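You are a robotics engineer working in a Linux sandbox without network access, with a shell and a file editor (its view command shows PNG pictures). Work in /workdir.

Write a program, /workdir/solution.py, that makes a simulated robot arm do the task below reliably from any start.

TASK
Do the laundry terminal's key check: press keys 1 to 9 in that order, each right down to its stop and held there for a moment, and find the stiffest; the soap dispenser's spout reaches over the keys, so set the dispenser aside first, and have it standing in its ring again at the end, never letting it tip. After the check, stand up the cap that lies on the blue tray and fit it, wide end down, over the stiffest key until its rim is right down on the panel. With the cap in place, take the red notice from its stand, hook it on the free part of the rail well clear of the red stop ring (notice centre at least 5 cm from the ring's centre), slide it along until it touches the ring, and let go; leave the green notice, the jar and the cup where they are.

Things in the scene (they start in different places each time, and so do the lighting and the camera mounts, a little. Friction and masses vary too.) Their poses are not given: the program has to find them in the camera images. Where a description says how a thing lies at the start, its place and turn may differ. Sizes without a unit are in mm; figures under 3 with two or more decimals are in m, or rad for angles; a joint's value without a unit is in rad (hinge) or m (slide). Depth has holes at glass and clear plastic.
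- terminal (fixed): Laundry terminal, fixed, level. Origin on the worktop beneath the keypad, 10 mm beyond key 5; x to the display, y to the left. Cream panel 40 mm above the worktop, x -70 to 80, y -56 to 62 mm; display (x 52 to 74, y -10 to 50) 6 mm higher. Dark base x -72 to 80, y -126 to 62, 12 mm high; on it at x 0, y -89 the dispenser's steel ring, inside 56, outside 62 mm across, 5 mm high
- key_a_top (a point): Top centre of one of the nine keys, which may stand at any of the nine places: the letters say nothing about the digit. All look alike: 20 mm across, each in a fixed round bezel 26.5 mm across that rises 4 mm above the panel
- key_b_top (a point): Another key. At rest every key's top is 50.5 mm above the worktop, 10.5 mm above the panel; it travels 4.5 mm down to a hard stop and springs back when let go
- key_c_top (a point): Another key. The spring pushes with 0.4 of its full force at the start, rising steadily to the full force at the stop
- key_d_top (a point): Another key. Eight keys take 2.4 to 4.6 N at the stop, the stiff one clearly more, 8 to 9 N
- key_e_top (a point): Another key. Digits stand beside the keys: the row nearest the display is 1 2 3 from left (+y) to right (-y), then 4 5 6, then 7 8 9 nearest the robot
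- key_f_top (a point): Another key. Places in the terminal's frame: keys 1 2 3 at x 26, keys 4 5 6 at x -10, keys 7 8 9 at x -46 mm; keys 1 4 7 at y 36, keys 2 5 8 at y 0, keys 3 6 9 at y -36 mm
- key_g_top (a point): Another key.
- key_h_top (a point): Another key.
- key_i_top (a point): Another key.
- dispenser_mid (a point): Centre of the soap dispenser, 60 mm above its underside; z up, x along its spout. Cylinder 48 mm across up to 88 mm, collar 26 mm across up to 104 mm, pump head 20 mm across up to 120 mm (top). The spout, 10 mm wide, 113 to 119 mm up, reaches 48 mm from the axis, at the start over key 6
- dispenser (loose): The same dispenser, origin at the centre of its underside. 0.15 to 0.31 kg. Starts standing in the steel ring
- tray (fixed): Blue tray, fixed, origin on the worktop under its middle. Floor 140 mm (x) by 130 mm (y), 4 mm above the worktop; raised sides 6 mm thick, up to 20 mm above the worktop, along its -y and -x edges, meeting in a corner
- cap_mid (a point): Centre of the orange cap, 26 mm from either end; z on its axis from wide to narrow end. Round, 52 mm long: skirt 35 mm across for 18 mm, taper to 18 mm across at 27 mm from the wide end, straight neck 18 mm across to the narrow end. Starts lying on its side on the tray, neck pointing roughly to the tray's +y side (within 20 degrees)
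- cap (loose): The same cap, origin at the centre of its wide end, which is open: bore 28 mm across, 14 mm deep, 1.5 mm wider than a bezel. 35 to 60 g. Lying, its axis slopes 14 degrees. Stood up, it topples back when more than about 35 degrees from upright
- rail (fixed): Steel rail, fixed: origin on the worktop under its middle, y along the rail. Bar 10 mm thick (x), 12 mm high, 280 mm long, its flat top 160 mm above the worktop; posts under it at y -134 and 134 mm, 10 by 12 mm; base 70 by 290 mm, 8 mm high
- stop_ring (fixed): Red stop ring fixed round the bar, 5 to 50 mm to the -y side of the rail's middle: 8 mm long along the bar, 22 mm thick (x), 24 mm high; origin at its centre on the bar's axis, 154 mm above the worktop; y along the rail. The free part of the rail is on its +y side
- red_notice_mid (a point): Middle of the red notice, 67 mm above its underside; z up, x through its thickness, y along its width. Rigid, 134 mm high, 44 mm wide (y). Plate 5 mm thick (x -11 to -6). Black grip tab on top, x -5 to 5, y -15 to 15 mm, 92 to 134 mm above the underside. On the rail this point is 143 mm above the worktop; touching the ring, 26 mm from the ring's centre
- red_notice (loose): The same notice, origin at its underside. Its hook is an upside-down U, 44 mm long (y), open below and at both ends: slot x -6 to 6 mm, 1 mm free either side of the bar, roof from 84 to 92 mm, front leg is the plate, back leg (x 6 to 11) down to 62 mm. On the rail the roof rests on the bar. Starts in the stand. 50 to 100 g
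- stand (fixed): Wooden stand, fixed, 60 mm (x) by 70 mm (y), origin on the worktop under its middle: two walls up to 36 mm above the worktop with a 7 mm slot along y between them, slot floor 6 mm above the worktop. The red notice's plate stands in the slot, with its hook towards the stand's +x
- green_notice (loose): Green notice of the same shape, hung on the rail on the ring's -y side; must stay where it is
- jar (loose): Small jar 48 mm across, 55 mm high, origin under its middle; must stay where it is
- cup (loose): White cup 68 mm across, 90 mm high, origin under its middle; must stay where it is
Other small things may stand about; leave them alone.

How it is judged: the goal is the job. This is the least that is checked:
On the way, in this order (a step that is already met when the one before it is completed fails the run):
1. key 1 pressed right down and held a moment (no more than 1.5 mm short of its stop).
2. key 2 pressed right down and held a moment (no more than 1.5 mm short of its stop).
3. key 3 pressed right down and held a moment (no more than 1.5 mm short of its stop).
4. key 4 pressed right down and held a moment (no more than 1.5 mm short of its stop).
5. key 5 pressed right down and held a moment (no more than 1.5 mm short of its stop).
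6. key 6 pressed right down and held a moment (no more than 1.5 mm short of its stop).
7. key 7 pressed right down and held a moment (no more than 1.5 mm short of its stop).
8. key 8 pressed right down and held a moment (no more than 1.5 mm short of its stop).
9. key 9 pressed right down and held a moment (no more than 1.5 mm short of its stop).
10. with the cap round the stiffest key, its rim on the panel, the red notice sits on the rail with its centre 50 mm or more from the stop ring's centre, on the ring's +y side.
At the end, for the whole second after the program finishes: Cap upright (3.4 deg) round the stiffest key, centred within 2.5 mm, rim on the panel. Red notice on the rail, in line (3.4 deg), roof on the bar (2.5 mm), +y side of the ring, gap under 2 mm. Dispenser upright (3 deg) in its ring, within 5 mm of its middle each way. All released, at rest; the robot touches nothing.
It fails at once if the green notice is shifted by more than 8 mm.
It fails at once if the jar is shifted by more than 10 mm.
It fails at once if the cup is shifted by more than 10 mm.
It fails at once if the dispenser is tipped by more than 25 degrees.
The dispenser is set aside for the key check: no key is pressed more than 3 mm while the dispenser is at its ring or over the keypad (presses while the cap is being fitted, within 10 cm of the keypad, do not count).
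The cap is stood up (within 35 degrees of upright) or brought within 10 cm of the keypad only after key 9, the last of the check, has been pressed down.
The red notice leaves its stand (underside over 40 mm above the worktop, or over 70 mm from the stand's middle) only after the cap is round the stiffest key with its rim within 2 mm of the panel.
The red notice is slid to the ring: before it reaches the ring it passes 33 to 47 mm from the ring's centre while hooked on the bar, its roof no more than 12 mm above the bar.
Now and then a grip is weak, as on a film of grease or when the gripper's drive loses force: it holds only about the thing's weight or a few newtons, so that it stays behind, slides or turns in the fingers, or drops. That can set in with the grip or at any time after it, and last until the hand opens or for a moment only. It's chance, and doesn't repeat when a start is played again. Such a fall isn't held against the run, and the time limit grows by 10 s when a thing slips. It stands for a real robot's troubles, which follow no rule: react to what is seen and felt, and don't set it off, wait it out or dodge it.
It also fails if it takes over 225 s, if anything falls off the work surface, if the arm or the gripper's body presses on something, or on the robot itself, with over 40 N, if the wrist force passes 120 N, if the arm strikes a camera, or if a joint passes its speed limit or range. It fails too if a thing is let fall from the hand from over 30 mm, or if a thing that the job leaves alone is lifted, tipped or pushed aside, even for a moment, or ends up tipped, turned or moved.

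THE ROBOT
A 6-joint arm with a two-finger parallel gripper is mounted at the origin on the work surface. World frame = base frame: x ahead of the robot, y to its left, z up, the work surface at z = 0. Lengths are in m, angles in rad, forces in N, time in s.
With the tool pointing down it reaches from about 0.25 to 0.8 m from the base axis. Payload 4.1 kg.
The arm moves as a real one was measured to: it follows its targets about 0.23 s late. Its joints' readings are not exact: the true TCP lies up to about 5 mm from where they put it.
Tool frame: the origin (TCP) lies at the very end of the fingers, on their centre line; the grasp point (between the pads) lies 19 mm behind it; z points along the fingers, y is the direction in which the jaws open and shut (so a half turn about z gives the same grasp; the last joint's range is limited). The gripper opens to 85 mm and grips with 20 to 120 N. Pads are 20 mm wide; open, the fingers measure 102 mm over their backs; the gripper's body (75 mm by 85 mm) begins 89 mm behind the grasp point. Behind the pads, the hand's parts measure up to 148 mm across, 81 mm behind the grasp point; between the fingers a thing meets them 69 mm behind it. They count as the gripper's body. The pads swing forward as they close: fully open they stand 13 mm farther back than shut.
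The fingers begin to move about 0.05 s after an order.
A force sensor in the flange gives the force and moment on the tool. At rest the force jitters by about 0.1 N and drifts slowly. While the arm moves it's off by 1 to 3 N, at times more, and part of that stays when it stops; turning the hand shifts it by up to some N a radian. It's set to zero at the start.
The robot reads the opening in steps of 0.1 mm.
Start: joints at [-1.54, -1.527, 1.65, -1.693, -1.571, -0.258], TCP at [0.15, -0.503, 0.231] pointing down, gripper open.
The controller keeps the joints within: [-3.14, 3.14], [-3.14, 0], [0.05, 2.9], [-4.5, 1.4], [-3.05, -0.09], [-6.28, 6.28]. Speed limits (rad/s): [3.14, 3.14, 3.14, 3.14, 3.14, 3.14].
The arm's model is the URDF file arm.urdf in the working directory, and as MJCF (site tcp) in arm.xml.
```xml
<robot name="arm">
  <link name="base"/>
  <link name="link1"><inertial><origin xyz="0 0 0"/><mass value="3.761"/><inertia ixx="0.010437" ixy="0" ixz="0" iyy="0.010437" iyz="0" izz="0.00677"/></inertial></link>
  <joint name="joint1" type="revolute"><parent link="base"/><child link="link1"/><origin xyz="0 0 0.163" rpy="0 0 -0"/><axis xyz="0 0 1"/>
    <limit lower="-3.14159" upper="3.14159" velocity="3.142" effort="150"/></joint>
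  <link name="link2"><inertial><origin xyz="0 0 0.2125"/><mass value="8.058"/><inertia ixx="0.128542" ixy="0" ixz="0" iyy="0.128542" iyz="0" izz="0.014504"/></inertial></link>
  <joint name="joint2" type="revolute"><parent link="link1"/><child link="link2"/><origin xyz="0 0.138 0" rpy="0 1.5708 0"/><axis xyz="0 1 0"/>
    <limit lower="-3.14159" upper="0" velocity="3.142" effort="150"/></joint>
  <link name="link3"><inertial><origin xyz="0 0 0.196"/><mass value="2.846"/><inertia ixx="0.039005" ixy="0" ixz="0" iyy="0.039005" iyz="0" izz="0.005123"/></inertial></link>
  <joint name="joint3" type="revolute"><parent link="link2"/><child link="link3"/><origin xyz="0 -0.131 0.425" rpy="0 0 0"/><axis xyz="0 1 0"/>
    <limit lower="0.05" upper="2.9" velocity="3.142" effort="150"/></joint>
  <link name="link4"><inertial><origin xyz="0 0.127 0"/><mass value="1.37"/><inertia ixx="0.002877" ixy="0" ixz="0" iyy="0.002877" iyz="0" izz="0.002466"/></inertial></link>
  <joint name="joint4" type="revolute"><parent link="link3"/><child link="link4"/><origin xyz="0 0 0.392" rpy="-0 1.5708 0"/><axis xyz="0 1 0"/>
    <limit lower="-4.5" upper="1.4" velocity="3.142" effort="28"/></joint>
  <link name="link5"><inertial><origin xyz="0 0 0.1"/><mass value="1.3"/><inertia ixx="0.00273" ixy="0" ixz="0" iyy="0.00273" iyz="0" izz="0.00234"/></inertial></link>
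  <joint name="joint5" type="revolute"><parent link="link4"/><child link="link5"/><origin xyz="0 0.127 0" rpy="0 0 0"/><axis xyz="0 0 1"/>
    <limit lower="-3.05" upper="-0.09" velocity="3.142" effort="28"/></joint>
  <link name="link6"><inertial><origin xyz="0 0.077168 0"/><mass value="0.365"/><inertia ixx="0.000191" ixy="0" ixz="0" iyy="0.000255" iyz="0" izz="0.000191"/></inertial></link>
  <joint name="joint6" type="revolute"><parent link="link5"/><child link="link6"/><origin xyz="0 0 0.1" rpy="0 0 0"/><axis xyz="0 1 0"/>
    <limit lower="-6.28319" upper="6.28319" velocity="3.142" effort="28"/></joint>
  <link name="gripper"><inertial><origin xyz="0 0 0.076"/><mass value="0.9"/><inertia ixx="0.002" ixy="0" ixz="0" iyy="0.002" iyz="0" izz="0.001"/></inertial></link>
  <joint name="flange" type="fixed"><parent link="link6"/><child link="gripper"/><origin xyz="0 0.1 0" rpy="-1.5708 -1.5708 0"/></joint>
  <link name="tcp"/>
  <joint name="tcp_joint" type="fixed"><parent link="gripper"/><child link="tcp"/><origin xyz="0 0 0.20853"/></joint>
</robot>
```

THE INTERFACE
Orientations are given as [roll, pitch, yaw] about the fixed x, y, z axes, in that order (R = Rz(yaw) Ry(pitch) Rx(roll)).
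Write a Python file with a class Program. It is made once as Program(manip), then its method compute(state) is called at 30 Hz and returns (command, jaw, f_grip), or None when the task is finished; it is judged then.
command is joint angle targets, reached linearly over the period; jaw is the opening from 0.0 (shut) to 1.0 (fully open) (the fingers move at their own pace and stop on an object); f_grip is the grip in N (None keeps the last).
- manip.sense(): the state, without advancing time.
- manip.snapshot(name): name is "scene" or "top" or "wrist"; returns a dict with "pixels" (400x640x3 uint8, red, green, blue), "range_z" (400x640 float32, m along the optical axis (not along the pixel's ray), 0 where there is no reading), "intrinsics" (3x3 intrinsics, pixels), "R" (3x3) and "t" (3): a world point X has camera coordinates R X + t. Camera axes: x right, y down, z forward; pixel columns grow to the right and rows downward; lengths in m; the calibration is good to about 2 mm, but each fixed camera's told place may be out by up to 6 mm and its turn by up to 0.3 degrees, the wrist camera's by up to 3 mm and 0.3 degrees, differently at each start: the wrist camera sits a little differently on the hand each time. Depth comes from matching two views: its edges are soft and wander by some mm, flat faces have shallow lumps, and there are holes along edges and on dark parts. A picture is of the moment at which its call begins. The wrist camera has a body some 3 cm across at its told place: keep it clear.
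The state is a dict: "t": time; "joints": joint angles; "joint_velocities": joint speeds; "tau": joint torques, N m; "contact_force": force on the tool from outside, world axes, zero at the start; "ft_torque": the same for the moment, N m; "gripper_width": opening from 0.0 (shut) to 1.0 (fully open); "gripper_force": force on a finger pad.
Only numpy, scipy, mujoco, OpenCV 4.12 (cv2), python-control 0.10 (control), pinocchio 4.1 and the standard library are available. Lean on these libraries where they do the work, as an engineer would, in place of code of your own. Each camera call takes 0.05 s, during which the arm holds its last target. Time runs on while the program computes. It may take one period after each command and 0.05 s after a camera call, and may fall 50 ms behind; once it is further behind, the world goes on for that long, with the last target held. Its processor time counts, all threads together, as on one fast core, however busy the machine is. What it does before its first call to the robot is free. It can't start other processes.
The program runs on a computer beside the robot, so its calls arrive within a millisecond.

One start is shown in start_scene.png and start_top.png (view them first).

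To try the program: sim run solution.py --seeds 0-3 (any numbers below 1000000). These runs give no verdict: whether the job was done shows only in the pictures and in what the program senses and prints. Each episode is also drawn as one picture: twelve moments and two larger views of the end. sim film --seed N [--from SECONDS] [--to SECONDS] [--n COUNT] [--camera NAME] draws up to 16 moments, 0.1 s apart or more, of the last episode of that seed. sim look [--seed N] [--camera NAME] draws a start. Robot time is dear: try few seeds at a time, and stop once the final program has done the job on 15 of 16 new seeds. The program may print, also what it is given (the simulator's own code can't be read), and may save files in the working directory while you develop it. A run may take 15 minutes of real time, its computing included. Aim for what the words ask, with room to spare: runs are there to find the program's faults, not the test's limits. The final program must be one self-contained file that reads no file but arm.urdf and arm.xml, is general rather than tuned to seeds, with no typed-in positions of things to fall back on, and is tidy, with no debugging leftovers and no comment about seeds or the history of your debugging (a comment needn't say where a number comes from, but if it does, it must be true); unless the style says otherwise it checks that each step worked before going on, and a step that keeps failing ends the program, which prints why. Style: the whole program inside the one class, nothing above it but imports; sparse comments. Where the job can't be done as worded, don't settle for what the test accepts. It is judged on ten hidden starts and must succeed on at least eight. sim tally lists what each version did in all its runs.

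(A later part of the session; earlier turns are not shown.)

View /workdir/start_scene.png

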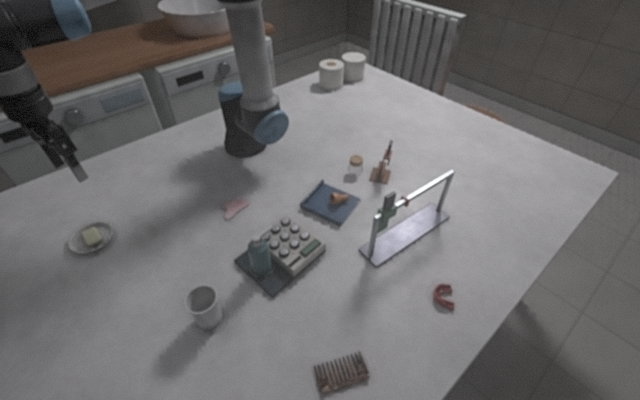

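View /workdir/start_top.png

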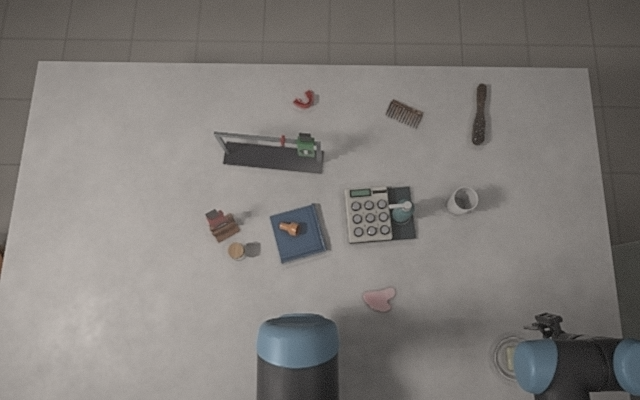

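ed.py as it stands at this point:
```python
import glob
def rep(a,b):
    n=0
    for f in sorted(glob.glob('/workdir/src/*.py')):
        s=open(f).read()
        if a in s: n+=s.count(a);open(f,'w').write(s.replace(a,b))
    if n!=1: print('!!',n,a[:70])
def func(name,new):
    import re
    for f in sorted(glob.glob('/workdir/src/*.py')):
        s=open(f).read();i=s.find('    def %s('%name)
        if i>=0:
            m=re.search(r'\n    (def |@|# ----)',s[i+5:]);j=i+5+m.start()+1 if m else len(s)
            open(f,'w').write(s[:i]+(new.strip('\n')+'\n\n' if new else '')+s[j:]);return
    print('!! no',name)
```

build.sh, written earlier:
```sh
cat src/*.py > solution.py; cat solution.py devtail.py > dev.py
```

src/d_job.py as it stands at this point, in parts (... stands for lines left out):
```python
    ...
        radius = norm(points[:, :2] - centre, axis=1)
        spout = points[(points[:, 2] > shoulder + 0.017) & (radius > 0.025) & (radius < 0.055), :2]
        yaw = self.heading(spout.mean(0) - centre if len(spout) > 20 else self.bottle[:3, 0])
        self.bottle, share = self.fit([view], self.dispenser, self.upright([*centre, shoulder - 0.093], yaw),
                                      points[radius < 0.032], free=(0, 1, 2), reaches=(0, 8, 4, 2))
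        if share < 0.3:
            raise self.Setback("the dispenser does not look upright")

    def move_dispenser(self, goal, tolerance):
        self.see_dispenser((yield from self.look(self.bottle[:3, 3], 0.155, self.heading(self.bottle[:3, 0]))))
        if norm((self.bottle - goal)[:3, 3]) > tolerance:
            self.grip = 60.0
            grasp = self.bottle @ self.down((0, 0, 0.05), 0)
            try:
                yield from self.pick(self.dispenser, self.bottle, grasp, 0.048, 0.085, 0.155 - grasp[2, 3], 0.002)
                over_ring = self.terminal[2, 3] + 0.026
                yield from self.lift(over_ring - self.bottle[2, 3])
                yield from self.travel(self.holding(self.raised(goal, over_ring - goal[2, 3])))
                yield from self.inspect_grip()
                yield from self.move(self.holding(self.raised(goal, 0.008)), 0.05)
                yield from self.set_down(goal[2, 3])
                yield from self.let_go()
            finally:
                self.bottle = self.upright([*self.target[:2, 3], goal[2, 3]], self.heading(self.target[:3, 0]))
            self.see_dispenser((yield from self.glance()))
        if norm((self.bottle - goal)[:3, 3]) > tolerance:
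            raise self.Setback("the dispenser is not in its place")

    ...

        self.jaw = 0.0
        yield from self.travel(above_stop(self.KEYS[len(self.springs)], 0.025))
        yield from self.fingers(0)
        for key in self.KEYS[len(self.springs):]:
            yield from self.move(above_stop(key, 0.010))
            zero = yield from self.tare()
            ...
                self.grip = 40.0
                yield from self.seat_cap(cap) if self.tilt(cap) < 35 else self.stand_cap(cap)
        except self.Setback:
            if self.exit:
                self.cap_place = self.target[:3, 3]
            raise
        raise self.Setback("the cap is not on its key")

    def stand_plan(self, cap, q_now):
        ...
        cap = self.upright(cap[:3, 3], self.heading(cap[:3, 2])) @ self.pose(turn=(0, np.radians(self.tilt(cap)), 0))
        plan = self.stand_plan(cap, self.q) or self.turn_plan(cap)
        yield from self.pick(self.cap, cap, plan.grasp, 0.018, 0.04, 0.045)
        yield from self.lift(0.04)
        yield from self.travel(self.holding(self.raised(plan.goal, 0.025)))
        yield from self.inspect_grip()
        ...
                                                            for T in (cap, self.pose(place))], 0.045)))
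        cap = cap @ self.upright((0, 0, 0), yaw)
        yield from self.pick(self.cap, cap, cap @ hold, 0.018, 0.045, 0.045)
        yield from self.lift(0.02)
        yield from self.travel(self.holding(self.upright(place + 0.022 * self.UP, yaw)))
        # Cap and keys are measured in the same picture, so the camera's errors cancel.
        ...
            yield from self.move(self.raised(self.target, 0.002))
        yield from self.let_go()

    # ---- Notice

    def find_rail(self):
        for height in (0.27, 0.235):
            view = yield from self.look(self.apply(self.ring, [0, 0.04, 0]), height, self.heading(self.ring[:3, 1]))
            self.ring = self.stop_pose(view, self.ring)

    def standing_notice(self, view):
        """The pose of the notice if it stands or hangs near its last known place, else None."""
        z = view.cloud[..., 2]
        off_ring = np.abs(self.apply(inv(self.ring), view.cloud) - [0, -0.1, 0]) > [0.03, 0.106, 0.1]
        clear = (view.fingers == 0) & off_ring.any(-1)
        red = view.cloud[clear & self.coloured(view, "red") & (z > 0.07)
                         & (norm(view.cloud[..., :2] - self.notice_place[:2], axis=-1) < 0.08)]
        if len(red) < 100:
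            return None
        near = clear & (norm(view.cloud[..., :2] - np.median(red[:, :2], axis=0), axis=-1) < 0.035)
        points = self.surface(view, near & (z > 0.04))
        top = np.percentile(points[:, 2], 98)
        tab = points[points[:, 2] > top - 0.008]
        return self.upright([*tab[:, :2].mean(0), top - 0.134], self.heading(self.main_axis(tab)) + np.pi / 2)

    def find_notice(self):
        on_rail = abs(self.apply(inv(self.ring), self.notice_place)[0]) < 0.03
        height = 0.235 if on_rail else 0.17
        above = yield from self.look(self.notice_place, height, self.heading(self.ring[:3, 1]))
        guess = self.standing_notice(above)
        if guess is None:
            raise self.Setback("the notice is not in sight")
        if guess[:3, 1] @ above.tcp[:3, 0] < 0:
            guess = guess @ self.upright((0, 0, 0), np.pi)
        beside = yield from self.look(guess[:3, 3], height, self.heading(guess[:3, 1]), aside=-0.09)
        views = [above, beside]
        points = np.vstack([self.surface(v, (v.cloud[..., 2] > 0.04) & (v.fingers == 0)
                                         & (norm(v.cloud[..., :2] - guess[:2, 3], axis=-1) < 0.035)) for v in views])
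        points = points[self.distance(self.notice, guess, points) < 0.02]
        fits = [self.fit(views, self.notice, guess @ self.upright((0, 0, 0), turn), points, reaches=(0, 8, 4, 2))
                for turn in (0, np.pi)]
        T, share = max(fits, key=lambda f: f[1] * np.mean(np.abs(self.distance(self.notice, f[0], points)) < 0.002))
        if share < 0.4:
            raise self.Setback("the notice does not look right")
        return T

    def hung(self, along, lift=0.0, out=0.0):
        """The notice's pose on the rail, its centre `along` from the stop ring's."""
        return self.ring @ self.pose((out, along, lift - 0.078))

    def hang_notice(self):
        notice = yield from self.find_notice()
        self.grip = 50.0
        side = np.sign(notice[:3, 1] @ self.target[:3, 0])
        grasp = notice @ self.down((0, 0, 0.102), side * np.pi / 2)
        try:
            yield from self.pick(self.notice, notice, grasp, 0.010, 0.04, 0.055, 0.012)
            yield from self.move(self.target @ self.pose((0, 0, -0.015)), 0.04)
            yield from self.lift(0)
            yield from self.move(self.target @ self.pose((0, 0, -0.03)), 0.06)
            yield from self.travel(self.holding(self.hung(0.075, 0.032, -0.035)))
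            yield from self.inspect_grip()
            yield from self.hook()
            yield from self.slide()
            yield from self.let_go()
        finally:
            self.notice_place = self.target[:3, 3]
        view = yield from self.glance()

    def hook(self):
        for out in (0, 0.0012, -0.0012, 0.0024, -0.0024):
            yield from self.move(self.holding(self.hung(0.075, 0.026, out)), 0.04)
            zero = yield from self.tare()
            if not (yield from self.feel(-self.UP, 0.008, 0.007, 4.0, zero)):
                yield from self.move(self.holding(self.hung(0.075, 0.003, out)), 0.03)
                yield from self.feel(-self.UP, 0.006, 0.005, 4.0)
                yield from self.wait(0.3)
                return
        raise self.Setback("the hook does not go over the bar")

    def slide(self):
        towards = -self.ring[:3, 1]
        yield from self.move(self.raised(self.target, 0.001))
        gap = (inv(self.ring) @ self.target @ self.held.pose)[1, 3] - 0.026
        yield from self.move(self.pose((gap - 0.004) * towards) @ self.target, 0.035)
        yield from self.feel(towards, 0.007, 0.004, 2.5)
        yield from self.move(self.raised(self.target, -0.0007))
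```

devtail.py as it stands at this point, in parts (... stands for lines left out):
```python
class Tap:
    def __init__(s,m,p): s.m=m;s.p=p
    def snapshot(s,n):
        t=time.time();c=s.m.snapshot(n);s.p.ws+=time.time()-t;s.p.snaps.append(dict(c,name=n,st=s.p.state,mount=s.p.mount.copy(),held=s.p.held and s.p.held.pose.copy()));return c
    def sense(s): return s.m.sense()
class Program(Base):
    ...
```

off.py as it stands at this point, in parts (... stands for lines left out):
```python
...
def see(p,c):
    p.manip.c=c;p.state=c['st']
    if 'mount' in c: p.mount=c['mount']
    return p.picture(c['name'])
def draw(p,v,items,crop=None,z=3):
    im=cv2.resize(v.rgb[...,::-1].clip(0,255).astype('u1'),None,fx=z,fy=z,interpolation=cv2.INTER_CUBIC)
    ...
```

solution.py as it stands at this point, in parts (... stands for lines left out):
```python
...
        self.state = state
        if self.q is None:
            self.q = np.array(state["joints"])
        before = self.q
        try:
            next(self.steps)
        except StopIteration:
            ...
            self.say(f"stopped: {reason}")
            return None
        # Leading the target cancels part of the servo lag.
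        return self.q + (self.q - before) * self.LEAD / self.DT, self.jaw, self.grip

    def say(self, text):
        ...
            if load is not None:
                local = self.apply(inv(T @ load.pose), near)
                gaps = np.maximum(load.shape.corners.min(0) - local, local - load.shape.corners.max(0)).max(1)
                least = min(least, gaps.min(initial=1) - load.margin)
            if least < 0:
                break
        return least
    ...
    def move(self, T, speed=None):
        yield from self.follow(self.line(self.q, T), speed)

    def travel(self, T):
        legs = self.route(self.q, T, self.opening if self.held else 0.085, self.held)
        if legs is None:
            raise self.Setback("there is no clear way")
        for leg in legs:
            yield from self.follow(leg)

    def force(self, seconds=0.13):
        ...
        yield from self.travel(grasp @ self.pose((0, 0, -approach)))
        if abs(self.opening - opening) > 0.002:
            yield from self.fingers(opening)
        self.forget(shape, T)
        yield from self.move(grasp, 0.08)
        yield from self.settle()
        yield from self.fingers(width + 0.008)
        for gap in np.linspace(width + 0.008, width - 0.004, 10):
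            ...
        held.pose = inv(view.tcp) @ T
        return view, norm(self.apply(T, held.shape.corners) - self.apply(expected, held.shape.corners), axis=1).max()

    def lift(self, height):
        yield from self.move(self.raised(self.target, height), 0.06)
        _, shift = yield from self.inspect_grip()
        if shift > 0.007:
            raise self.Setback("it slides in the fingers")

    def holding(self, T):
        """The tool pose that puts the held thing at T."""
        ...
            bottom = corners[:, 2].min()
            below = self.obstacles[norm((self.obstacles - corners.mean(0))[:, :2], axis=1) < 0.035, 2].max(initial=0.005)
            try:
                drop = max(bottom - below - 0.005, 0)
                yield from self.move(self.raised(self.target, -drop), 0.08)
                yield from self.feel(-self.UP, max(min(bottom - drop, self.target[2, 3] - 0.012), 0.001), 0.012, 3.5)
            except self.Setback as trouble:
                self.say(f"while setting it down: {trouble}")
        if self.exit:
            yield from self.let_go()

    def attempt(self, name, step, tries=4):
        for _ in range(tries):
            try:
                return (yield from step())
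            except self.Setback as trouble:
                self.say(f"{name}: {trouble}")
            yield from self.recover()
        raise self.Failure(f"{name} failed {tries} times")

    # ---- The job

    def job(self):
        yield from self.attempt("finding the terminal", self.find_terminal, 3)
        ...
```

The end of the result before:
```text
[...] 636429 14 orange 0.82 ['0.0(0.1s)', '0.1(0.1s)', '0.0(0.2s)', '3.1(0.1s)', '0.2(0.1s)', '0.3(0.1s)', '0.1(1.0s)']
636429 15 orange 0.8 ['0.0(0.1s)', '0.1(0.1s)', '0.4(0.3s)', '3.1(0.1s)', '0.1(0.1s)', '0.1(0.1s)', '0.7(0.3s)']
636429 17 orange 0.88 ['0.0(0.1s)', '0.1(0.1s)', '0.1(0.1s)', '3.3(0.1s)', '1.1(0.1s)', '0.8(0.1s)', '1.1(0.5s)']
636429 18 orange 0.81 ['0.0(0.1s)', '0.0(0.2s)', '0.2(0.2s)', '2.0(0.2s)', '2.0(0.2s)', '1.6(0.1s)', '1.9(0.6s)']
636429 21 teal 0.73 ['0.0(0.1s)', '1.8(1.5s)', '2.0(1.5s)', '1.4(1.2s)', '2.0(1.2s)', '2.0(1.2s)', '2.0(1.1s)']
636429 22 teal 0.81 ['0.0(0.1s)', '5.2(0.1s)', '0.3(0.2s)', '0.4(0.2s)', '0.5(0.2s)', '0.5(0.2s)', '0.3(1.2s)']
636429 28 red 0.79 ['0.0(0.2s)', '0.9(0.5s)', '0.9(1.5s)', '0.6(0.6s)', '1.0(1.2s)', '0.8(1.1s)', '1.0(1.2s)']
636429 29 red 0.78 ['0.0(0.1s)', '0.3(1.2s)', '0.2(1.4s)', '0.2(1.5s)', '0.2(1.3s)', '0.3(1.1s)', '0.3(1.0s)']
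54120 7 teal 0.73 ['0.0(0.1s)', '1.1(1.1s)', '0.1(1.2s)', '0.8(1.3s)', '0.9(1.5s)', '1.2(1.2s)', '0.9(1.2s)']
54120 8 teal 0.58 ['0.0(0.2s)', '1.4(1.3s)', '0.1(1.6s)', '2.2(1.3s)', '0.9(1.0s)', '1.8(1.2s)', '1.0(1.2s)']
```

```bash
cd /workdir; python - <<'E'
from ed import *
rep('''        before = self.q
''','''        self.q_before = self.q
''')
rep("(self.q - before)","(self.q - self.q_before)")
func('follow','''
    def follow(self, path, speed=None, watch=None):
        if path is None:
            raise self.Setback("the pose is out of reach")
        length = norm(self.fk(path[-1])[:3, 3] - self.fk(path[0])[:3, 3])
        sweep = np.abs(np.diff(path, axis=0)).max() * (len(path) - 1)
        if sweep < 1e-4:
            return
        pace = 0.75 if self.held else 1.0
        duration = max(length / (speed or 0.32 * pace), sweep / (1.15 * pace), np.sqrt(3 * length / pace),
                       np.sqrt(0.6 * sweep), 0.15)
        curve = CubicSpline(np.linspace(0, 1, len(path)), path)
        zero = np.array(self.state["contact_force"])
        for i, s in enumerate(np.linspace(0, 1, int(duration / self.DT) + 2)[1:]):
            self.q = curve(s ** 3 * (10 - 15 * s + 6 * s * s))
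            yield from self.tick()
            if norm(self.state["contact_force"] - zero) > 25 + 10 * min(sweep, 2):
                self.halt("it ran into something")
            if watch and i % 5 == 4 and watch():
                self.halt("it slides in the fingers")

    def halt(self, reason):
        self.q = self.q_before = np.array(self.state["joints"])
        raise self.Setback(reason)
''')
rep("def travel(self, T):","def travel(self, T, speed=None, watch=None):")
rep("yield from self.follow(leg)","yield from self.follow(leg, speed, watch)")
rep('''    def lift(self, height):
        yield from self.move(self.raised(self.target, height), 0.06)
        _, shift = yield from self.inspect_grip()
        if shift > 0.007:
            raise self.Setback("it slides in the fingers")
''','''    def slip_watch(self, view):
        """A quick test, for use on the move, of whether the held thing has shifted since `view`."""
        patch = self.silhouette(view, self.held.shape.parts, view.tcp @ self.held.pose) & (view.depth > 0)

        def slipped():
            depth = self.manip.snapshot("wrist")["range_z"][patch] * self.depth_scale
            return np.median(np.abs(depth - view.depth[patch])) > 0.005

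        return slipped

    def lift(self, shift):
        yield from self.move(self.pose(shift) @ self.target, 0.06)
        view, slip = yield from self.inspect_grip()
        if slip > 0.007:
            raise self.Setback("it slides in the fingers")
        return view
''')
rep('''                yield from self.lift(over_ring - self.bottle[2, 3])
                yield from self.travel(self.holding(self.raised(goal, over_ring - goal[2, 3])))
''','''                view = yield from self.lift((over_ring - self.bottle[2, 3]) * self.UP)
                yield from self.travel(self.holding(self.raised(goal, over_ring - goal[2, 3])), 0.04, self.slip_watch(view))
''')
rep("self.lift(0.04)","self.lift(0.04 * self.UP)")
rep("self.lift(0.02)","self.lift(0.02 * self.UP)")
rep('''        self.bottle, share = self.fit([view], self.dispenser, self.upright([*centre, shoulder - 0.093], yaw),
                                      points[radius < 0.032], free=(0, 1, 2), reaches=(0, 8, 4, 2))
        if share < 0.3:
''','''        T, _ = self.fit([view], self.dispenser, self.upright([*centre, shoulder - 0.093], yaw),
                        points[radius < 0.032], free=(0, 1, 2), reaches=(0, 8))
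        self.bottle, score = self.refit(view, self.dispenser, T, free=(0, 1, 2))
        leaning, rival = self.refit(view, self.dispenser, T, reaches=(0, 12, 8, 4, 2))
        if self.tilt(leaning) > 3.5 and rival > score + 0.04:
            self.bottle, score = leaning, rival
        if score < 0.4:
''')
rep("the dispenser does not look upright","the dispenser does not look right")
rep('''        self.see_dispenser((yield from self.look(self.bottle[:3, 3], 0.155, self.heading(self.bottle[:3, 0]))))
        if norm((self.bottle - goal)[:3, 3]) > tolerance:
''','''        def in_place():
            return norm((self.bottle - goal)[:3, 3]) < tolerance and self.tilt(self.bottle) < 3

        self.see_dispenser((yield from self.look(self.bottle[:3, 3], 0.155, self.heading(self.bottle[:3, 0]))))
        if not in_place():
''')
rep('''        if norm((self.bottle - goal)[:3, 3]) > tolerance:
            raise''','''        if not in_place():
            raise''')
rep("self.bottle = self.upright([*self.target[:2, 3], goal[2, 3]], self.heading(self.target[:3, 0]))",
    "self.bottle = self.upright([*self.target[:2, 3], goal[2, 3]], self.heading(self.target[:3, 0]))")
rep('''        if self.exit:
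            yield from self.let_go()

''','''        if self.exit:
            yield from self.let_go()

''')
func('attempt','''
    def attempt(self, name, step, tries=4):
        for _ in range(tries):
            try:
                yield from self.recover()
                return (yield from step())
            except self.Setback as trouble:
                self.say(f"{name}: {trouble}")
        yield from self.recover()
        raise self.Failure(f"{name} failed {tries} times")
''')
rep('''        self.forget(shape, T)
        yield from self.move(grasp, 0.08)''','''        self.forget(shape, T)
        self.exit = SimpleNamespace(opening=opening, distance=approach)
        yield from self.move(grasp, 0.08)''')
rep('''        yield from self.fingers(0)
        self.exit = SimpleNamespace(opening=opening, distance=approach)
''','''        yield from self.fingers(0)
''')
s=open('src/d_job.py').read();s=s[:s.index('    # ---- Notice')]+'''    # ---- Notice

    def find_rail(self):
        for height in (0.27, 0.235):
            view = yield from self.look(self.apply(self.ring, [0, 0.03, 0]), height, self.heading(-self.ring[:3, 1]))
            self.ring = self.stop_pose(view, self.ring)

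    def hung(self, along, lift=0.0, out=0.0, turn=0.0):
        """The notice's pose on the rail, its centre `along` from the stop ring's."""
        return self.ring @ self.upright((0, along, lift - 0.078), turn) @ self.pose((out, 0, 0))

    def on_rail(self, notice):
        x, y, z = self.apply(inv(self.ring) @ notice, [0, 0, 0.078])
        return abs(x) < 0.004 and 0.02 < y < 0.2 and abs(z) < 0.004 and self.tilt(notice) < 8

    def off_rail(self, view):
        """Pixels that show neither the fingers nor the bar, the stop ring or the green notice."""
        x, y, z = np.moveaxis(self.apply(inv(self.ring), view.cloud), -1, 0)
        bar = (np.abs(x) < 0.0075) & (np.abs(y) < 0.21) & (np.abs(z) < 0.009)
        beyond = (np.abs(x) < 0.03) & (np.abs(y + 0.1) < 0.105) & (z > -0.1)
        return (view.fingers == 0) & ~bar & ~beyond

    def standing_notice(self, view):
        """A rough pose of the notice if it stands or hangs near its last known place, else None."""
        z, clear = view.cloud[..., 2], self.off_rail(view)
        red = view.cloud[clear & self.coloured(view, "red") & (z > 0.07)
                         & (norm(view.cloud[..., :2] - self.notice_place[:2], axis=-1) < 0.09)]
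        if len(red) < 100:
            return None
        points = self.surface(view, clear & (z > 0.04) & (norm(view.cloud[..., :2] - np.median(red[:, :2], axis=0), axis=-1) < 0.035))
        if len(points) < 200:
            return None
        top = np.percentile(points[:, 2], 98)
        tab = points[points[:, 2] > top - 0.008]
        width = self.main_axis(tab)
        width *= -np.sign(width @ view.tcp[:3, 0])
        return self.upright([*tab[:, :2].mean(0), top - 0.134], self.heading(width) - np.pi / 2)

    def find_notice(self):
        near_rail = np.all(np.abs(self.apply(inv(self.ring), self.notice_place)[:2]) < [0.05, 0.2])
        height = 0.235 if near_rail else 0.17
        views = [(yield from self.look(self.notice_place, height, self.heading(-self.ring[:3, 1])))]
        guess = self.standing_notice(views[0])
        if guess is not None:
            views.append((yield from self.look(guess[:3, 3], height, self.heading(-guess[:3, 1]), aside=0.09)))
            points = np.vstack([self.surface(v, (v.cloud[..., 2] > 0.04) & self.off_rail(v))[::3] for v in views])
            points = points[self.distance(self.notice, guess, points) < 0.015]
            fits = [self.fit(views, self.notice, guess @ self.upright((0, 0, 0), turn), points, reaches=(0, 8, 4, 2))
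                    for turn in (0, np.pi)]
            scores = [share * np.mean(np.abs(self.distance(self.notice, T, points)) < 0.002) for T, share in fits]
            if max(scores) > 0.4:
                return fits[np.argmax(scores)][0]
        attitudes = [self.upright((0, 0, 0), np.radians(yaw)) @ self.pose(turn=(0, np.radians(tilt), 0))
                     @ self.upright((0, 0, 0), np.radians(roll))
                     for yaw, (tilt, roll) in product(range(0, 360, 20), [(90, 0), (78, 180), (90, 90), (90, 270)])]
        places = [self.notice_place, self.hung(0.075, out=-0.1)[:3, 3], self.stand]
        return (yield from self.search(self.notice, attitudes, places, 0.17))[0]

    def hang_notice(self):
        self.grip = 50.0
        try:
            notice = yield from self.find_notice()
            self.notice_place = self.apply(notice, [0, 0, 0.067])
            if self.tilt(notice) > 35:
                yield from self.retrieve_notice(notice)
                notice = yield from self.find_notice()
            ready = self.on_rail(notice) and notice[:3, 0] @ self.ring[:3, 0] > 0
            side = 1 if notice[:3, 1] @ self.target[:3, 0] > 0 else -1
            grasp = notice @ self.down((0, 0, 0.102), side * np.pi / 2)
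            yield from self.pick(self.notice, notice, grasp, 0.010, 0.04, 0.055, 0.015)
            if ready:
                yield from self.move(self.holding(self.hung(0.075, 0.002)), 0.035)
                yield from self.rest_on_bar()
            else:
                yield from self.lift(0.015 * notice[:3, 2])
                yield from self.move(self.holding(notice @ self.pose((0, 0, 0.045))), 0.06)
                if self.on_rail(notice):
                    yield from self.move(self.holding(notice @ self.pose((-0.045, 0, 0.045))), 0.06)
                yield from self.hook()
            yield from self.slide()
            yield from self.let_go()
        except self.Setback:
            if self.exit:
                self.notice_place = self.target[:3, 3]
            raise
        self.notice_place = self.hung(0.026)[:3, 3]
        notice, score = self.refit((yield from self.glance()), self.notice, self.hung(0.026), free=(0, 1, 2, 4, 5))
        gap = (inv(self.ring) @ notice)[1, 3] - 0.026
        if score < 0.45 or not self.on_rail(notice) or gap > 0.0013:
            raise self.Setback("the notice does not hang against the ring")

    def retrieve_notice(self, notice):
        """Pick up a fallen notice with a leaning grip and hang it, either way round, where it can be gripped from above."""
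        self.forget(self.notice, notice)
        for angle, twist, flip, turn in product((55, 70, 85), (0, 180, 90, 270), (0, np.pi), (0, np.pi)):
            hold = (self.upright((0, 0, 0.114), np.radians(twist)) @ self.pose(turn=(0, np.radians(angle), 0))
                    @ self.down((0, 0, 0.006 - 0.00015 * angle), flip))
            grasp, width = notice @ hold, 0.010 if twist % 180 else 0.030
            if grasp[2, 2] > -0.55 or self.room([self.reach(grasp)], width + 0.02) < -0.003:
                continue
            load = SimpleNamespace(shape=self.notice, pose=inv(hold), margin=0.01)
            legs = self.route(self.q, grasp @ self.pose((0, 0, -0.045)), 0.085)
            lifted = legs and self.ik(self.raised(grasp, 0.05), legs[-1][-1])
            if lifted is not None and self.route(lifted, self.hung(0.075, 0.032, -0.04, turn) @ hold, width, load):
                yield from self.pick(self.notice, notice, grasp, width, width + 0.02, 0.045, load.margin)
                yield from self.lift(0.05 * self.UP)
                yield from self.hook(turn)
                yield from self.let_go()
                self.notice_place = self.hung(0.075)[:3, 3]
                self.obstacles = np.vstack([self.obstacles, self.apply(self.hung(0.075), self.notice.corners)])
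                return
        raise self.Setback("the fallen notice is out of reach")

    def hook(self, turn=0.0):
        yield from self.travel(self.holding(self.hung(0.075, 0.032, -0.04, turn)))
        yield from self.inspect_grip()
        for out in (-0.04, 0):
            path = self.line(self.q, self.holding(self.hung(0.075, 0.032, out, turn)))
            if self.room(path, self.opening) < -0.003:
                raise self.Setback("the notice has turned in the fingers")
            yield from self.follow(path, 0.04)
        for out in (0, 0.0012, -0.0012, 0.0024, -0.0024):
            yield from self.move(self.holding(self.hung(0.075, 0.026, out, turn)), 0.04)
            if not (yield from self.feel(-self.UP, 0.008, 0.007, 4.0)):
                yield from self.move(self.holding(self.hung(0.075, 0.003, out, turn)), 0.03)
                return (yield from self.rest_on_bar())
        raise self.Setback("the hook does not go over the bar")

    def rest_on_bar(self):
        if not (yield from self.feel(-self.UP, 0.007, 0.005, 4.0)):
            raise self.Setback("the bar is not felt under the hook")
        yield from self.inspect_grip()
        if not self.on_rail(self.tcp @ self.held.pose):
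            raise self.Setback("the notice does not sit on the bar")

    def slide(self):
        towards = -self.ring[:3, 1]
        yield from self.move(self.raised(self.target, 0.001))
        gap = (inv(self.ring) @ self.target @ self.held.pose)[1, 3] - 0.026
        yield from self.move(self.pose((gap - 0.004) * towards) @ self.target, 0.035)
        if not (yield from self.feel(towards, 0.009, 0.004, 2.5)):
            raise self.Setback("the stop ring is not felt")
        yield from self.move(self.raised(self.target, -0.0008))
'''
open('src/d_job.py','w').write(s)
rep('''                least = min(least, gaps.min(initial=1) - load.margin)
''','''                bottom = self.apply(T @ load.pose, load.shape.corners)[:, 2].min()
                least = min(least, gaps.min(initial=bottom) - load.margin)
''')
rep('''            try:
                drop = max(bottom - below - 0.005, 0)
''','''            try:
                drop = 0 if self.held.guided else max(bottom - below - 0.005, 0)
''') if 0 else None
s=open('devtail.py').read()
s=s.replace("s.p.snaps.append(dict(c,name=n,st=s.p.state,mount=s.p.mount.copy(),held=s.p.held and s.p.held.pose.copy()));return c","\n        if sys._getframe(1).f_code.co_name=='picture': s.p.snaps.append(dict(c,name=n,st=s.p.state,mount=s.p.mount.copy(),ds=s.p.depth_scale,obs=s.p.obstacles,held=s.p.held and s.p.held.pose.copy()))\n        return c")
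s+='''    def on_rail(s,T): s.say('on_rail? '+ps(inv(s.hung(.026))@T));return Base.on_rail(s,T)
'''
open('devtail.py','w').write(s)
s=open('off.py').read().replace("    return p.picture","    if 'ds' in c: p.depth_scale=c['ds'];p.obstacles=c['obs']\n    return p.picture");open('off.py','w').write(s)
E
sh build.sh; time sim run dev.py --seeds 1-4
```

```text
seed 1: stopped at 140.02 s: the program stopped with an error, or used up its computing time (140.02 s, 1.58 s of it while the program computed)
  peaks (forces smoothed over 0.04 s; joint_speed as a share of its limit): {'wrist_N': 36.73, 'joint_speed': 0.68}
  printed:
    Traceback (most recent call last):
      File "/workdir/dev.py", line 1170, in compute
        pickle.dump((s.log,s.snaps,{k:v for k,v in vars(s).items() if isinstance(v,np.ndarray)}),open(f,'wb'))
        ~~~~~~~~~~~^^^^^^^^^^^^^^^^^^^^^^^^^^^^^^^^^^^^^^^^^^^^^^^^^^^^^^^^^^^^^^^^^^^^^^^^^^^^^^^^^^^^^^^^^^^
    OSError: [Errno 27] File too large
    [  7.2 s] #5 mount [0.8 0.4 0.1] r[-0.1  0.   0. ] term [ 568.6 -180.8    0.3] r[ 0.1  0.  10.7]
    [  8.4 s] #6 bottle [ -0.  -87.1  11.5] r[-0.1  0.  95. ]
    [ 11.8 s] #7 grip d [-1.2  0.4 -0.3] r[0. 0. 0.] w 44.7 f 61
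    [ 22.6 s] #8 grip d [ 0.2  0.6 -0.3] r[0. 0. 0.] w 44.7 f 61
    [ 24.5 s] #8 feel True 3.1 of 6.0
    [ 25.9 s] #9 bottle [  40.  -204.2   -0. ] r[-0.1  0.  89.4]
    [ 58.7 s] #9 key forces [6.7 2.1 3.2 2.5 3.7 3.1 2.8 2.6 2.9] N, the stiffest is key 1
    [ 60.2 s] #10 recog [491.2  55.4  23.9] tilt 104.5 hd 23 score 0.78
    [ 65.3 s] #11 grip d [ 0.7  1.  -0.7] r[0. 0. 0.] w 14.4 f 40
    [ 66.9 s] #12 grip d [-0.5  0.4 -0.2] r[0. 0. 0.] w 14.4 f 40
    [ 68.9 s] #12 feel True 3.3 of 6.0
    [ 70.8 s] #13 recog [473.2  39.4  23.2] tilt 103.1 hd 65 score 0.81
    [ 75.5 s] #14 grip d [-0.3  0.2 -0.6] r[0. 0. 0.] w 14.1 f 40
    [ 78.7 s] #15 grip d [0.2 0.4 0. ] r[0. 0. 0.] w 14.1 f 40
    [ 80.5 s] #15 feel True 1.9 of 6.0
    [ 83.2 s] #16 recog [484.7  59.9   2.7] tilt 0.5 hd 81 score 0.81
    [ 86.8 s] #17 grip d [-0.2  0.3 -0.2] r[0. 0. 0.] w 14.8 f 39
    [ 88.6 s] #18 grip d [ 0.   0.5 -0.1] r[0. 0. 0.] w 14.8 f 39
    [ 91.2 s] #18 feel True 6.3 of 8.0
    [ 92.8 s] #19 recog [ 587.2 -141.1   38.8] tilt 1.4 hd 82 score 0.76
    [ 92.8 s] #19 seat miss [ 0.5 -1.1 -0.2] mountz 1.5
    [ 94.5 s] #20 bottle [  41.2 -204.3   -0.2] r[-0.1  0.  89.4]
    [ 98.1 s] #21 grip d [-1.1  0.8 -0.8] r[0. 0. 0.] w 44.8 f 61
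    [105.0 s] #22 grip d [-0.1 -0.3  0.1] r[0. 0. 0.] w 44.8 f 61
    [106.7 s] #22 feel True 3.3 of 6.0
    [108.2 s] #23 bottle [  0.1 -88.5  11.5] r[-0.1  0.  88.6]
    [112.5 s] #24 ring [666.6  72.9 152.2] r[ 0.   0.  -1.2]
    [113.5 s] #25 ring [666.5  72.9 152.3] r[ 0.   0.  -1.3]
    [116.2 s] #27 on_rail? [-137.4  282.4  -70.2] r[  5.5  -6.3 174.9]
    [120.1 s] #28 grip d [-0.4 -0.5  1.3] r[0. 0. 0.] w 7.5 f 50
    [121.0 s] #28 on_rail? [-137.4  282.4  -70.2] r[  5.5  -6.3 174.9]
    [125.9 s] #29 grip d [ 0.3 -0.6  0. ] r[0. 0. 0.] w 7.5 f 50
    [126.9 s] #29 hanging the notice: it ran into something
    [128.8 s] #29 feel True 9.0 of 105.4
    [133.9 s] #31 recog [574.9 172.9  -2.7] tilt 75.8 hd -3 score 0.57
    [133.9 s] #31 hanging the notice: the fallen notice is out of reach
    [136.0 s] #33 recog [574.6 172.1  -2.6] tilt 76.0 hd -2 score 0.65
    [136.0 s] #33 hanging the notice: the fallen notice is out of reach
    [138.0 s] #35 recog [574.3 173.1  -3.1] tilt 75.8 hd -2 score 0.73
    [138.0 s] #35 hanging the notice: the fallen notice is out of reach
    [140.0 s] #37 recog [574.5 172.5  -2.8] tilt 76.3 hd -2 score 0.74
    [140.0 s] #37 hanging the notice: the fallen notice is out of reach
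    [140.0 s] #37 stopped: hanging the notice failed 5 times
    data/r_54120.pkl 38 snaps; wall 549 in snaps 138 compute 7.3
seed 2: ran (136.77 s, 2.68 s of it while the program computed)
  peaks (forces smoothed over 0.04 s; joint_speed as a share of its limit): {'wrist_N': 15.74, 'joint_speed': 0.67}
  printed:
    [  7.2 s] #5 mount [ 1.5 -2.4  0.3] r[-0.   0.1  0. ] term [ 619.5 -220.9   -0.4] r[  0.1   0.  -11.1]
    [  8.4 s] #6 bottle [  0.2 -90.6  11.4] r[-0.1  0.  89.4]
    [ 11.7 s] #7 grip d [-0.7  0.7 -0.7] r[0. 0. 0.] w 44.8 f 61
    [ 19.1 s] #8 grip d [-0.6  0.   0.1] r[0. 0. 0.] w 44.8 f 61
    [ 21.1 s] #8 feel True 3.5 of 6.0
    [ 22.5 s] #9 bottle [-139.   -84.6   -0.4] r[-0.1  0.  88.9]
    [ 55.6 s] #9 key forces [2.7 2.3 2.5 2.2 6.6 2.9 3.8 3.2 2.3] N, the stiffest is key 5
    [ 57.0 s] #10 recog [539.8  31.2  23.4] tilt 104.5 hd -142 score 0.79
    [ 63.2 s] #11 grip d [ 0.4 -0.8  1.1] r[0. 0. 0.] w 14.4 f 40
    [ 66.7 s] #12 grip d [-0.   0.1  0. ] r[0. 0. 0.] w 14.4 f 40
    [ 68.8 s] #12 feel True 4.3 of 6.0
    [ 70.6 s] #13 recog [509.5  -7.7  23.2] tilt 104.7 hd 80 score 0.75
    [ 77.8 s] #14 grip d [-1.5  0.8 -1.4] r[0. 0. 0.] w 14.2 f 40
    [ 80.9 s] #15 grip d [ 0.6  0.  -0.4] r[0. 0. 0.] w 14.2 f 40
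    [ 82.8 s] #15 feel True 2.7 of 6.0
    [ 85.3 s] #16 recog [517.9  16.9   2.4] tilt 0.5 hd 144 score 0.82
    [ 89.0 s] #17 grip d [-0.2  0.7 -0.2] r[0. 0. 0.] w 14.8 f 39
    [ 90.8 s] #18 grip d [-0.   0.2 -0.2] r[0. 0. 0.] w 14.8 f 39
    [ 93.6 s] #18 feel True 6.7 of 8.0
    [ 95.2 s] #19 recog [ 609.8 -219.    38.5] tilt 0.6 hd 133 score 0.86
    [ 95.2 s] #19 seat miss [ 0.7  0.6 -0.4] mountz 1.0
    [ 96.7 s] #20 bottle [-137.5  -82.7   -0.3] r[-0.1  0.  90.3]
    [100.4 s] #21 grip d [-1.6  0.9 -1. ] r[0. 0. 0.] w 44.8 f 61
    [107.7 s] #22 grip d [ 0.5 -0.2 -0.2] r[0. 0. 0.] w 44.8 f 61
    [109.5 s] #22 feel True 3.6 of 6.0
    [110.9 s] #23 bottle [ -0.1 -87.4  11.7] r[-0.1  0.  88.8]
    [114.8 s] #24 ring [668.2  66.7 151.9] r[0. 0. 8.]
    [115.8 s] #25 ring [668.3  63.1 152.1] r[0.  0.  8.2]
    [118.8 s] #27 on_rail? [-22.3 311.8 -70.3] r[  1.5   4.6 -28.8]
    [122.7 s] #28 grip d [ 0.9  1.  -0.1] r[0. 0. 0.] w 7.5 f 50
    [123.3 s] #28 on_rail? [-22.3 311.8 -70.3] r[  1.5   4.6 -28.8]
    [125.3 s] #29 grip d [-0.   0.2  0.3] r[0. 0. 0.] w 7.5 f 50
    [128.6 s] #29 feel False 8.1 of 8.0
    [130.4 s] #29 feel True 2.5 of 7.0
    [130.6 s] #30 grip d [ 0.2 -0.7 -0.4] r[0. 0. 0.] w 7.5 f 50
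    [130.6 s] #30 on_rail? [ 0.3 48.3  0.2] r[ 0. -0. -0.]
    [133.9 s] #30 feel True 4.0 of 9.0
    [135.3 s] #31 on_rail? [-0.5 -0.1 -0.4] r[0.  0.1 0.3]
    [135.3 s] #31 done
    data/r_925574.pkl 32 snaps; wall 561 in snaps 167 compute 7.3
seed 3: ran (92.18 s, 18.58 s of it while the program computed)
  peaks (forces smoothed over 0.04 s; joint_speed as a share of its limit): {'wrist_N': 16.47, 'joint_speed': 0.66}
  printed:
    [  7.2 s] #5 mount [-0.6 -1.8  0.3] r[-0.3  0.1  0. ] term [ 576.6 -225.5    1.4] r[0.1 0.  1.4]
    [  8.3 s] #6 bottle [  0.8 -88.7  11.9] r[-0.1  0.1 93.8]
    [ 11.7 s] #7 grip d [-0.7  0.5 -1. ] r[0. 0. 0.] w 44.6 f 61
    [ 23.1 s] #8 grip d [-0.6  0.2  0.1] r[0. 0. 0.] w 45.4 f 45
    [ 25.0 s] #8 feel True 3.2 of 6.0
    [ 26.4 s] #9 bottle [-118.7 -159.4    0.2] r[-0.1  0.1 88.7]
    [ 58.7 s] #9 key forces [1.7 3.6 2.7 2.5 2.3 3.2 2.6 6.7 2.9] N, the stiffest is key 8
    [ 60.3 s] #10 recog [484.3  30.3  23.4] tilt 103.7 hd 13 score 0.80
    [ 65.5 s] #11 grip d [-0.5 -0.1 -1.6] r[0. 0. 0.] w 14.4 f 40
    [ 67.1 s] #12 grip d [0.8 0.8 0.5] r[0. 0. 0.] w 14.4 f 40
    [ 69.0 s] #12 feel True 3.3 of 6.0
    [ 71.0 s] #13 recog [453.6 -12.8  22.8] tilt 102.7 hd 55 score 0.89
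    [ 71.0 s] #13 fitting the cap: there is no room to stand the cap up
    [ 74.2 s] #14 recog [453.3 -12.6  23. ] tilt 103.0 hd 55 score 0.88
    [ 74.2 s] #14 fitting the cap: there is no room to stand the cap up
    [ 77.8 s] #15 recog [453.5 -12.8  22.7] tilt 102.3 hd 55 score 0.86
    [ 77.8 s] #15 fitting the cap: there is no room to stand the cap up
    [ 81.0 s] #16 recog [453.5 -12.8  22.7] tilt 102.7 hd 55 score 0.86
    [ 81.0 s] #16 fitting the cap: there is no room to stand the cap up
    [ 84.5 s] #17 recog [453.1 -12.6  22.8] tilt 102.8 hd 54 score 0.83
    [ 84.5 s] #17 fitting the cap: there is no room to stand the cap up
    [ 88.0 s] #18 recog [453.  -12.5  22.8] tilt 102.7 hd 54 score 0.86
    [ 88.0 s] #18 fitting the cap: there is no room to stand the cap up
    [ 88.0 s] #18 stopped: fitting the cap failed 6 times
    data/r_646203.pkl 19 snaps; wall 461 in snaps 101 compute 19.2
seed 4: stopped at 176.07 s: the program stopped with an error, or used up its computing time (176.07 s, 7.17 s of it while the program computed)
  peaks (forces smoothed over 0.04 s; joint_speed as a share of its limit): {'wrist_N': 37.07, 'joint_speed': 0.68}
  printed:
    Traceback (most recent call last):
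      File "/workdir/dev.py", line 1170, in compute
        pickle.dump((s.log,s.snaps,{k:v for k,v in vars(s).items() if isinstance(v,np.ndarray)}),open(f,'wb'))
        ~~~~~~~~~~~^^^^^^^^^^^^^^^^^^^^^^^^^^^^^^^^^^^^^^^^^^^^^^^^^^^^^^^^^^^^^^^^^^^^^^^^^^^^^^^^^^^^^^^^^^^
    OSError: [Errno 27] File too large
    [  7.0 s] #5 mount [-0.8 -1.6  0.2] r[-0.2  0.1  0. ] term [ 456.4 -271.8   -2.4] r[  0.2  -0.  -11.1]
    [  8.2 s] #6 bottle [  3.1 -87.4  11.6] r[-0.1  0.1 93.9]
    [ 11.5 s] #7 grip d [-0.5  0.4 -0.4] r[0. 0. 0.] w 44.9 f 62
    [ 18.4 s] #8 grip d [-0.2  0.1 -0.1] r[0. 0. 0.] w 44.9 f 62
    [ 20.3 s] #8 feel True 2.8 of 6.0
    [ 21.8 s] #9 bottle [  38.9 -204.1    0.4] r[-0.1  0.1 89.1]
    [ 53.0 s] #9 key forces [3.5 2.5 2.1 2.2 3.  7.  2.8 3.2 3.6] N, the stiffest is key 6
    [ 54.8 s] #10 recog [537.4 134.5  23.2] tilt 103.9 hd -169 score 0.80
    [ 55.6 s] #11 recog [536.9 134.9  23. ] tilt 103.6 hd -169 score 0.79
    [ 61.3 s] #12 grip d [-0.6 -0.8  0.2] r[0. 0. 0.] w 14.2 f 40
    [ 66.3 s] #13 grip d [ 0.   0.4 -0.3] r[0. 0. 0.] w 14.2 f 40
    [ 68.2 s] #13 feel True 2.7 of 6.0
    [ 70.9 s] #14 recog [480.9  82.    2.3] tilt 0.7 hd -8 score 0.83
    [ 74.5 s] #15 grip d [-0.3  0.5  0.1] r[0. 0. 0.] w 14.8 f 39
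    [ 76.9 s] #16 grip d [ 0.1 -0.2 -0.2] r[0. 0. 0.] w 14.8 f 39
    [ 79.5 s] #16 feel True 6.2 of 8.0
    [ 81.1 s] #17 recog [ 439.6 -305.6   38.4] tilt 0.7 hd 45 score 0.86
    [ 81.1 s] #17 seat miss [ 0.  -0.5 -0.2] mountz -0.9
    [ 82.8 s] #18 bottle [  39.1 -203.8    0.1] r[-0.1  0.1 89.8]
    [ 86.4 s] #19 grip d [ -0.2   0.1 -25.7] r[0. 0. 0.] w 45.8 f 18
    [ 86.4 s] #19 putting the dispenser back: it slides in the fingers
    [ 87.5 s] #19 feel True 0.7 of 1.0
    [ 89.5 s] #20 bottle [  39.5 -203.6    0.5] r[-0.1  0.1 78.4]
    [ 93.2 s] #21 grip d [ -0.4   1.2 -25.9] r[0. 0. 0.] w 46.6 f 8
    [ 93.2 s] #21 putting the dispenser back: it slides in the fingers
    [ 94.4 s] #21 feel False 0.9 of 1.0
    [ 96.3 s] #22 bottle [  38.3 -203.2    0.1] r[-0.1  0.1 90.5]
    [100.0 s] #23 grip d [-1.4  0.5 -0.8] r[0. 0. 0.] w 44.8 f 61
    [109.6 s] #24 grip d [ 0.5 -0.2  0.1] r[0. 0. 0.] w 44.8 f 62
    [111.3 s] #24 feel True 3.2 of 6.0
    [112.7 s] #25 bottle [  0.2 -88.9  11.9] r[-0.1  0.1 88.1]
    [117.1 s] #26 ring [678.1  39.7 152.1] r[ 0.   0.  -6.4]
    [118.1 s] #27 ring [677.9  39.9 152.2] r[ 0.   0.  -6.2]
    [121.2 s] #29 on_rail? [-214.4  301.3  -71. ] r[  -4.2   -4.6 -148.3]
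    [125.1 s] #30 grip d [-0.4 -8.   1.3] r[-4.2  0.  -0. ] w 7.6 f 50
    [125.1 s] #30 hanging the notice: it slides in the fingers
    [127.3 s] #30 feel True 12.1 of 17.7
    [130.5 s] #32 on_rail? [-215.7  303.9  -70.8] r[  -4.6   -2.2 -148.7]
    [134.5 s] #33 grip d [-0.5 -1.7 -0.2] r[0. 0. 0.] w 7.6 f 49
    [135.9 s] #33 on_rail? [-215.7  303.9  -70.8] r[  -4.6   -2.2 -148.7]
    [140.2 s] #34 grip d [ 0.1 -0.3  0.1] r[0. 0. 0.] w 7.6 f 49
    [141.2 s] #34 hanging the notice: it ran into something
    [143.5 s] #34 feel True 13.0 of 105.3
    [148.6 s] #36 recog [696.3 158.7   0.7] tilt 80.6 hd -171 score 0.32
    [148.6 s] #36 recog [667.2 -41.2 121.8] tilt 76.4 hd 83 score 0.10
    [148.6 s] #36 recog [833.6 -56.3 -18.8] tilt 75.7 hd 92 score 0.13
    [150.1 s] #37 recog [696.6 158.9   0.4] tilt 81.8 hd -172 score 0.43
    [151.8 s] #38 recog [713.4 160.9   2.7] tilt 80.6 hd -171 score 0.27
    [151.8 s] #38 recog [804.4 -42.2   3.2] tilt 98.3 hd 84 score 0.11
    [153.5 s] #39 recog [718.2 161.6  -1.3] tilt 76.1 hd -170 score 0.31
    [153.5 s] #39 recog [670.5 -33.4 121.9] tilt 57.5 hd 79 score 0.01
    [153.5 s] #39 recog [786.3  63.9   1.2] tilt 91.0 hd -51 score 0.11
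    [155.3 s] #40 hanging the notice: it is nowhere to be seen
    [158.2 s] #42 recog [699.5 161.1  -3.2] tilt 77.6 hd -170 score 0.28
    [158.2 s] #42 recog [669.5 -43.5 125.9] tilt 79.2 hd 85 score 0.11
    [158.2 s] #42 recog [784.  -41.9  14.3] tilt 101.4 hd 57 score 0.04
    [159.7 s] #43 recog [696.8 158.5   0.6] tilt 81.6 hd -171 score 0.42
    [161.4 s] #44 recog [715.1 161.5   1.8] tilt 80.0 hd -171 score 0.27
    [161.4 s] #44 recog [813.7 -43.5   3.7] tilt 96.6 hd 88 score 0.11
    [163.1 s] #45 recog [717.6 160.8   1.9] tilt 81.0 hd -171 score 0.32
    [163.1 s] #45 recog [651.  -13.6 193.8] tilt 116.6 hd 55 score 0.01
    [163.1 s] #45 recog [786.3  64.4   1.6] tilt 91.9 hd -51 score 0.11
    [164.8 s] #46 hanging the notice: it is nowhere to be seen
    [167.6 s] #48 recog [700.7 159.4  -1.4] tilt 80.9 hd -172 score 0.27
    [167.6 s] #48 recog [666.  -48.5 152.9] tilt 97.0 hd 83 score 0.52
    [169.0 s] #49 recog [686.  129.2 153.8] tilt 97.6 hd -95 score 0.04
    [169.0 s] #49 recog [570.  134.7  15.6] tilt 92.7 hd 14 score 0.22
    [169.0 s] #49 recog [815.9  82.  -30.5] tilt 60.6 hd -79 score 0.12
    [170.9 s] #50 recog [696.6 159.3  -0.8] tilt 80.4 hd -171 score 0.42
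    [172.6 s] #51 recog [718.7 159.5  -3.2] tilt 77.7 hd -171 score 0.17
    [172.6 s] #51 recog [808.7 -41.3   7.1] tilt 100.2 hd 85 score 0.09
    [174.3 s] #52 recog [720.4 160.6   2.8] tilt 81.3 hd -172 score 0.34
    [174.3 s] #52 recog [678.1 -25.6 162.5] tilt 92.5 hd 90 score 0.02
    [174.3 s] #52 recog [786.1  62.8   2.6] tilt 93.1 hd -50 score 0.12
    [176.0 s] #53 hanging the notice: it is nowhere to be seen
    [176.0 s] #53 stopped: hanging the notice failed 5 times
    data/r_473417.pkl 54 snaps; wall 745 in snaps 135 compute 13.4
seed 1 drawn, picture: /workdir/pics/film_10_1.png
seed 2 drawn, picture: /workdir/pics/film_10_2.png
seed 3 drawn, picture: /workdir/pics/film_10_3.png
seed 4 drawn, picture: /workdir/pics/film_10_4.png
4 run

real	12m45.467s
user	0m0.095s
sys	0m0.023s
```

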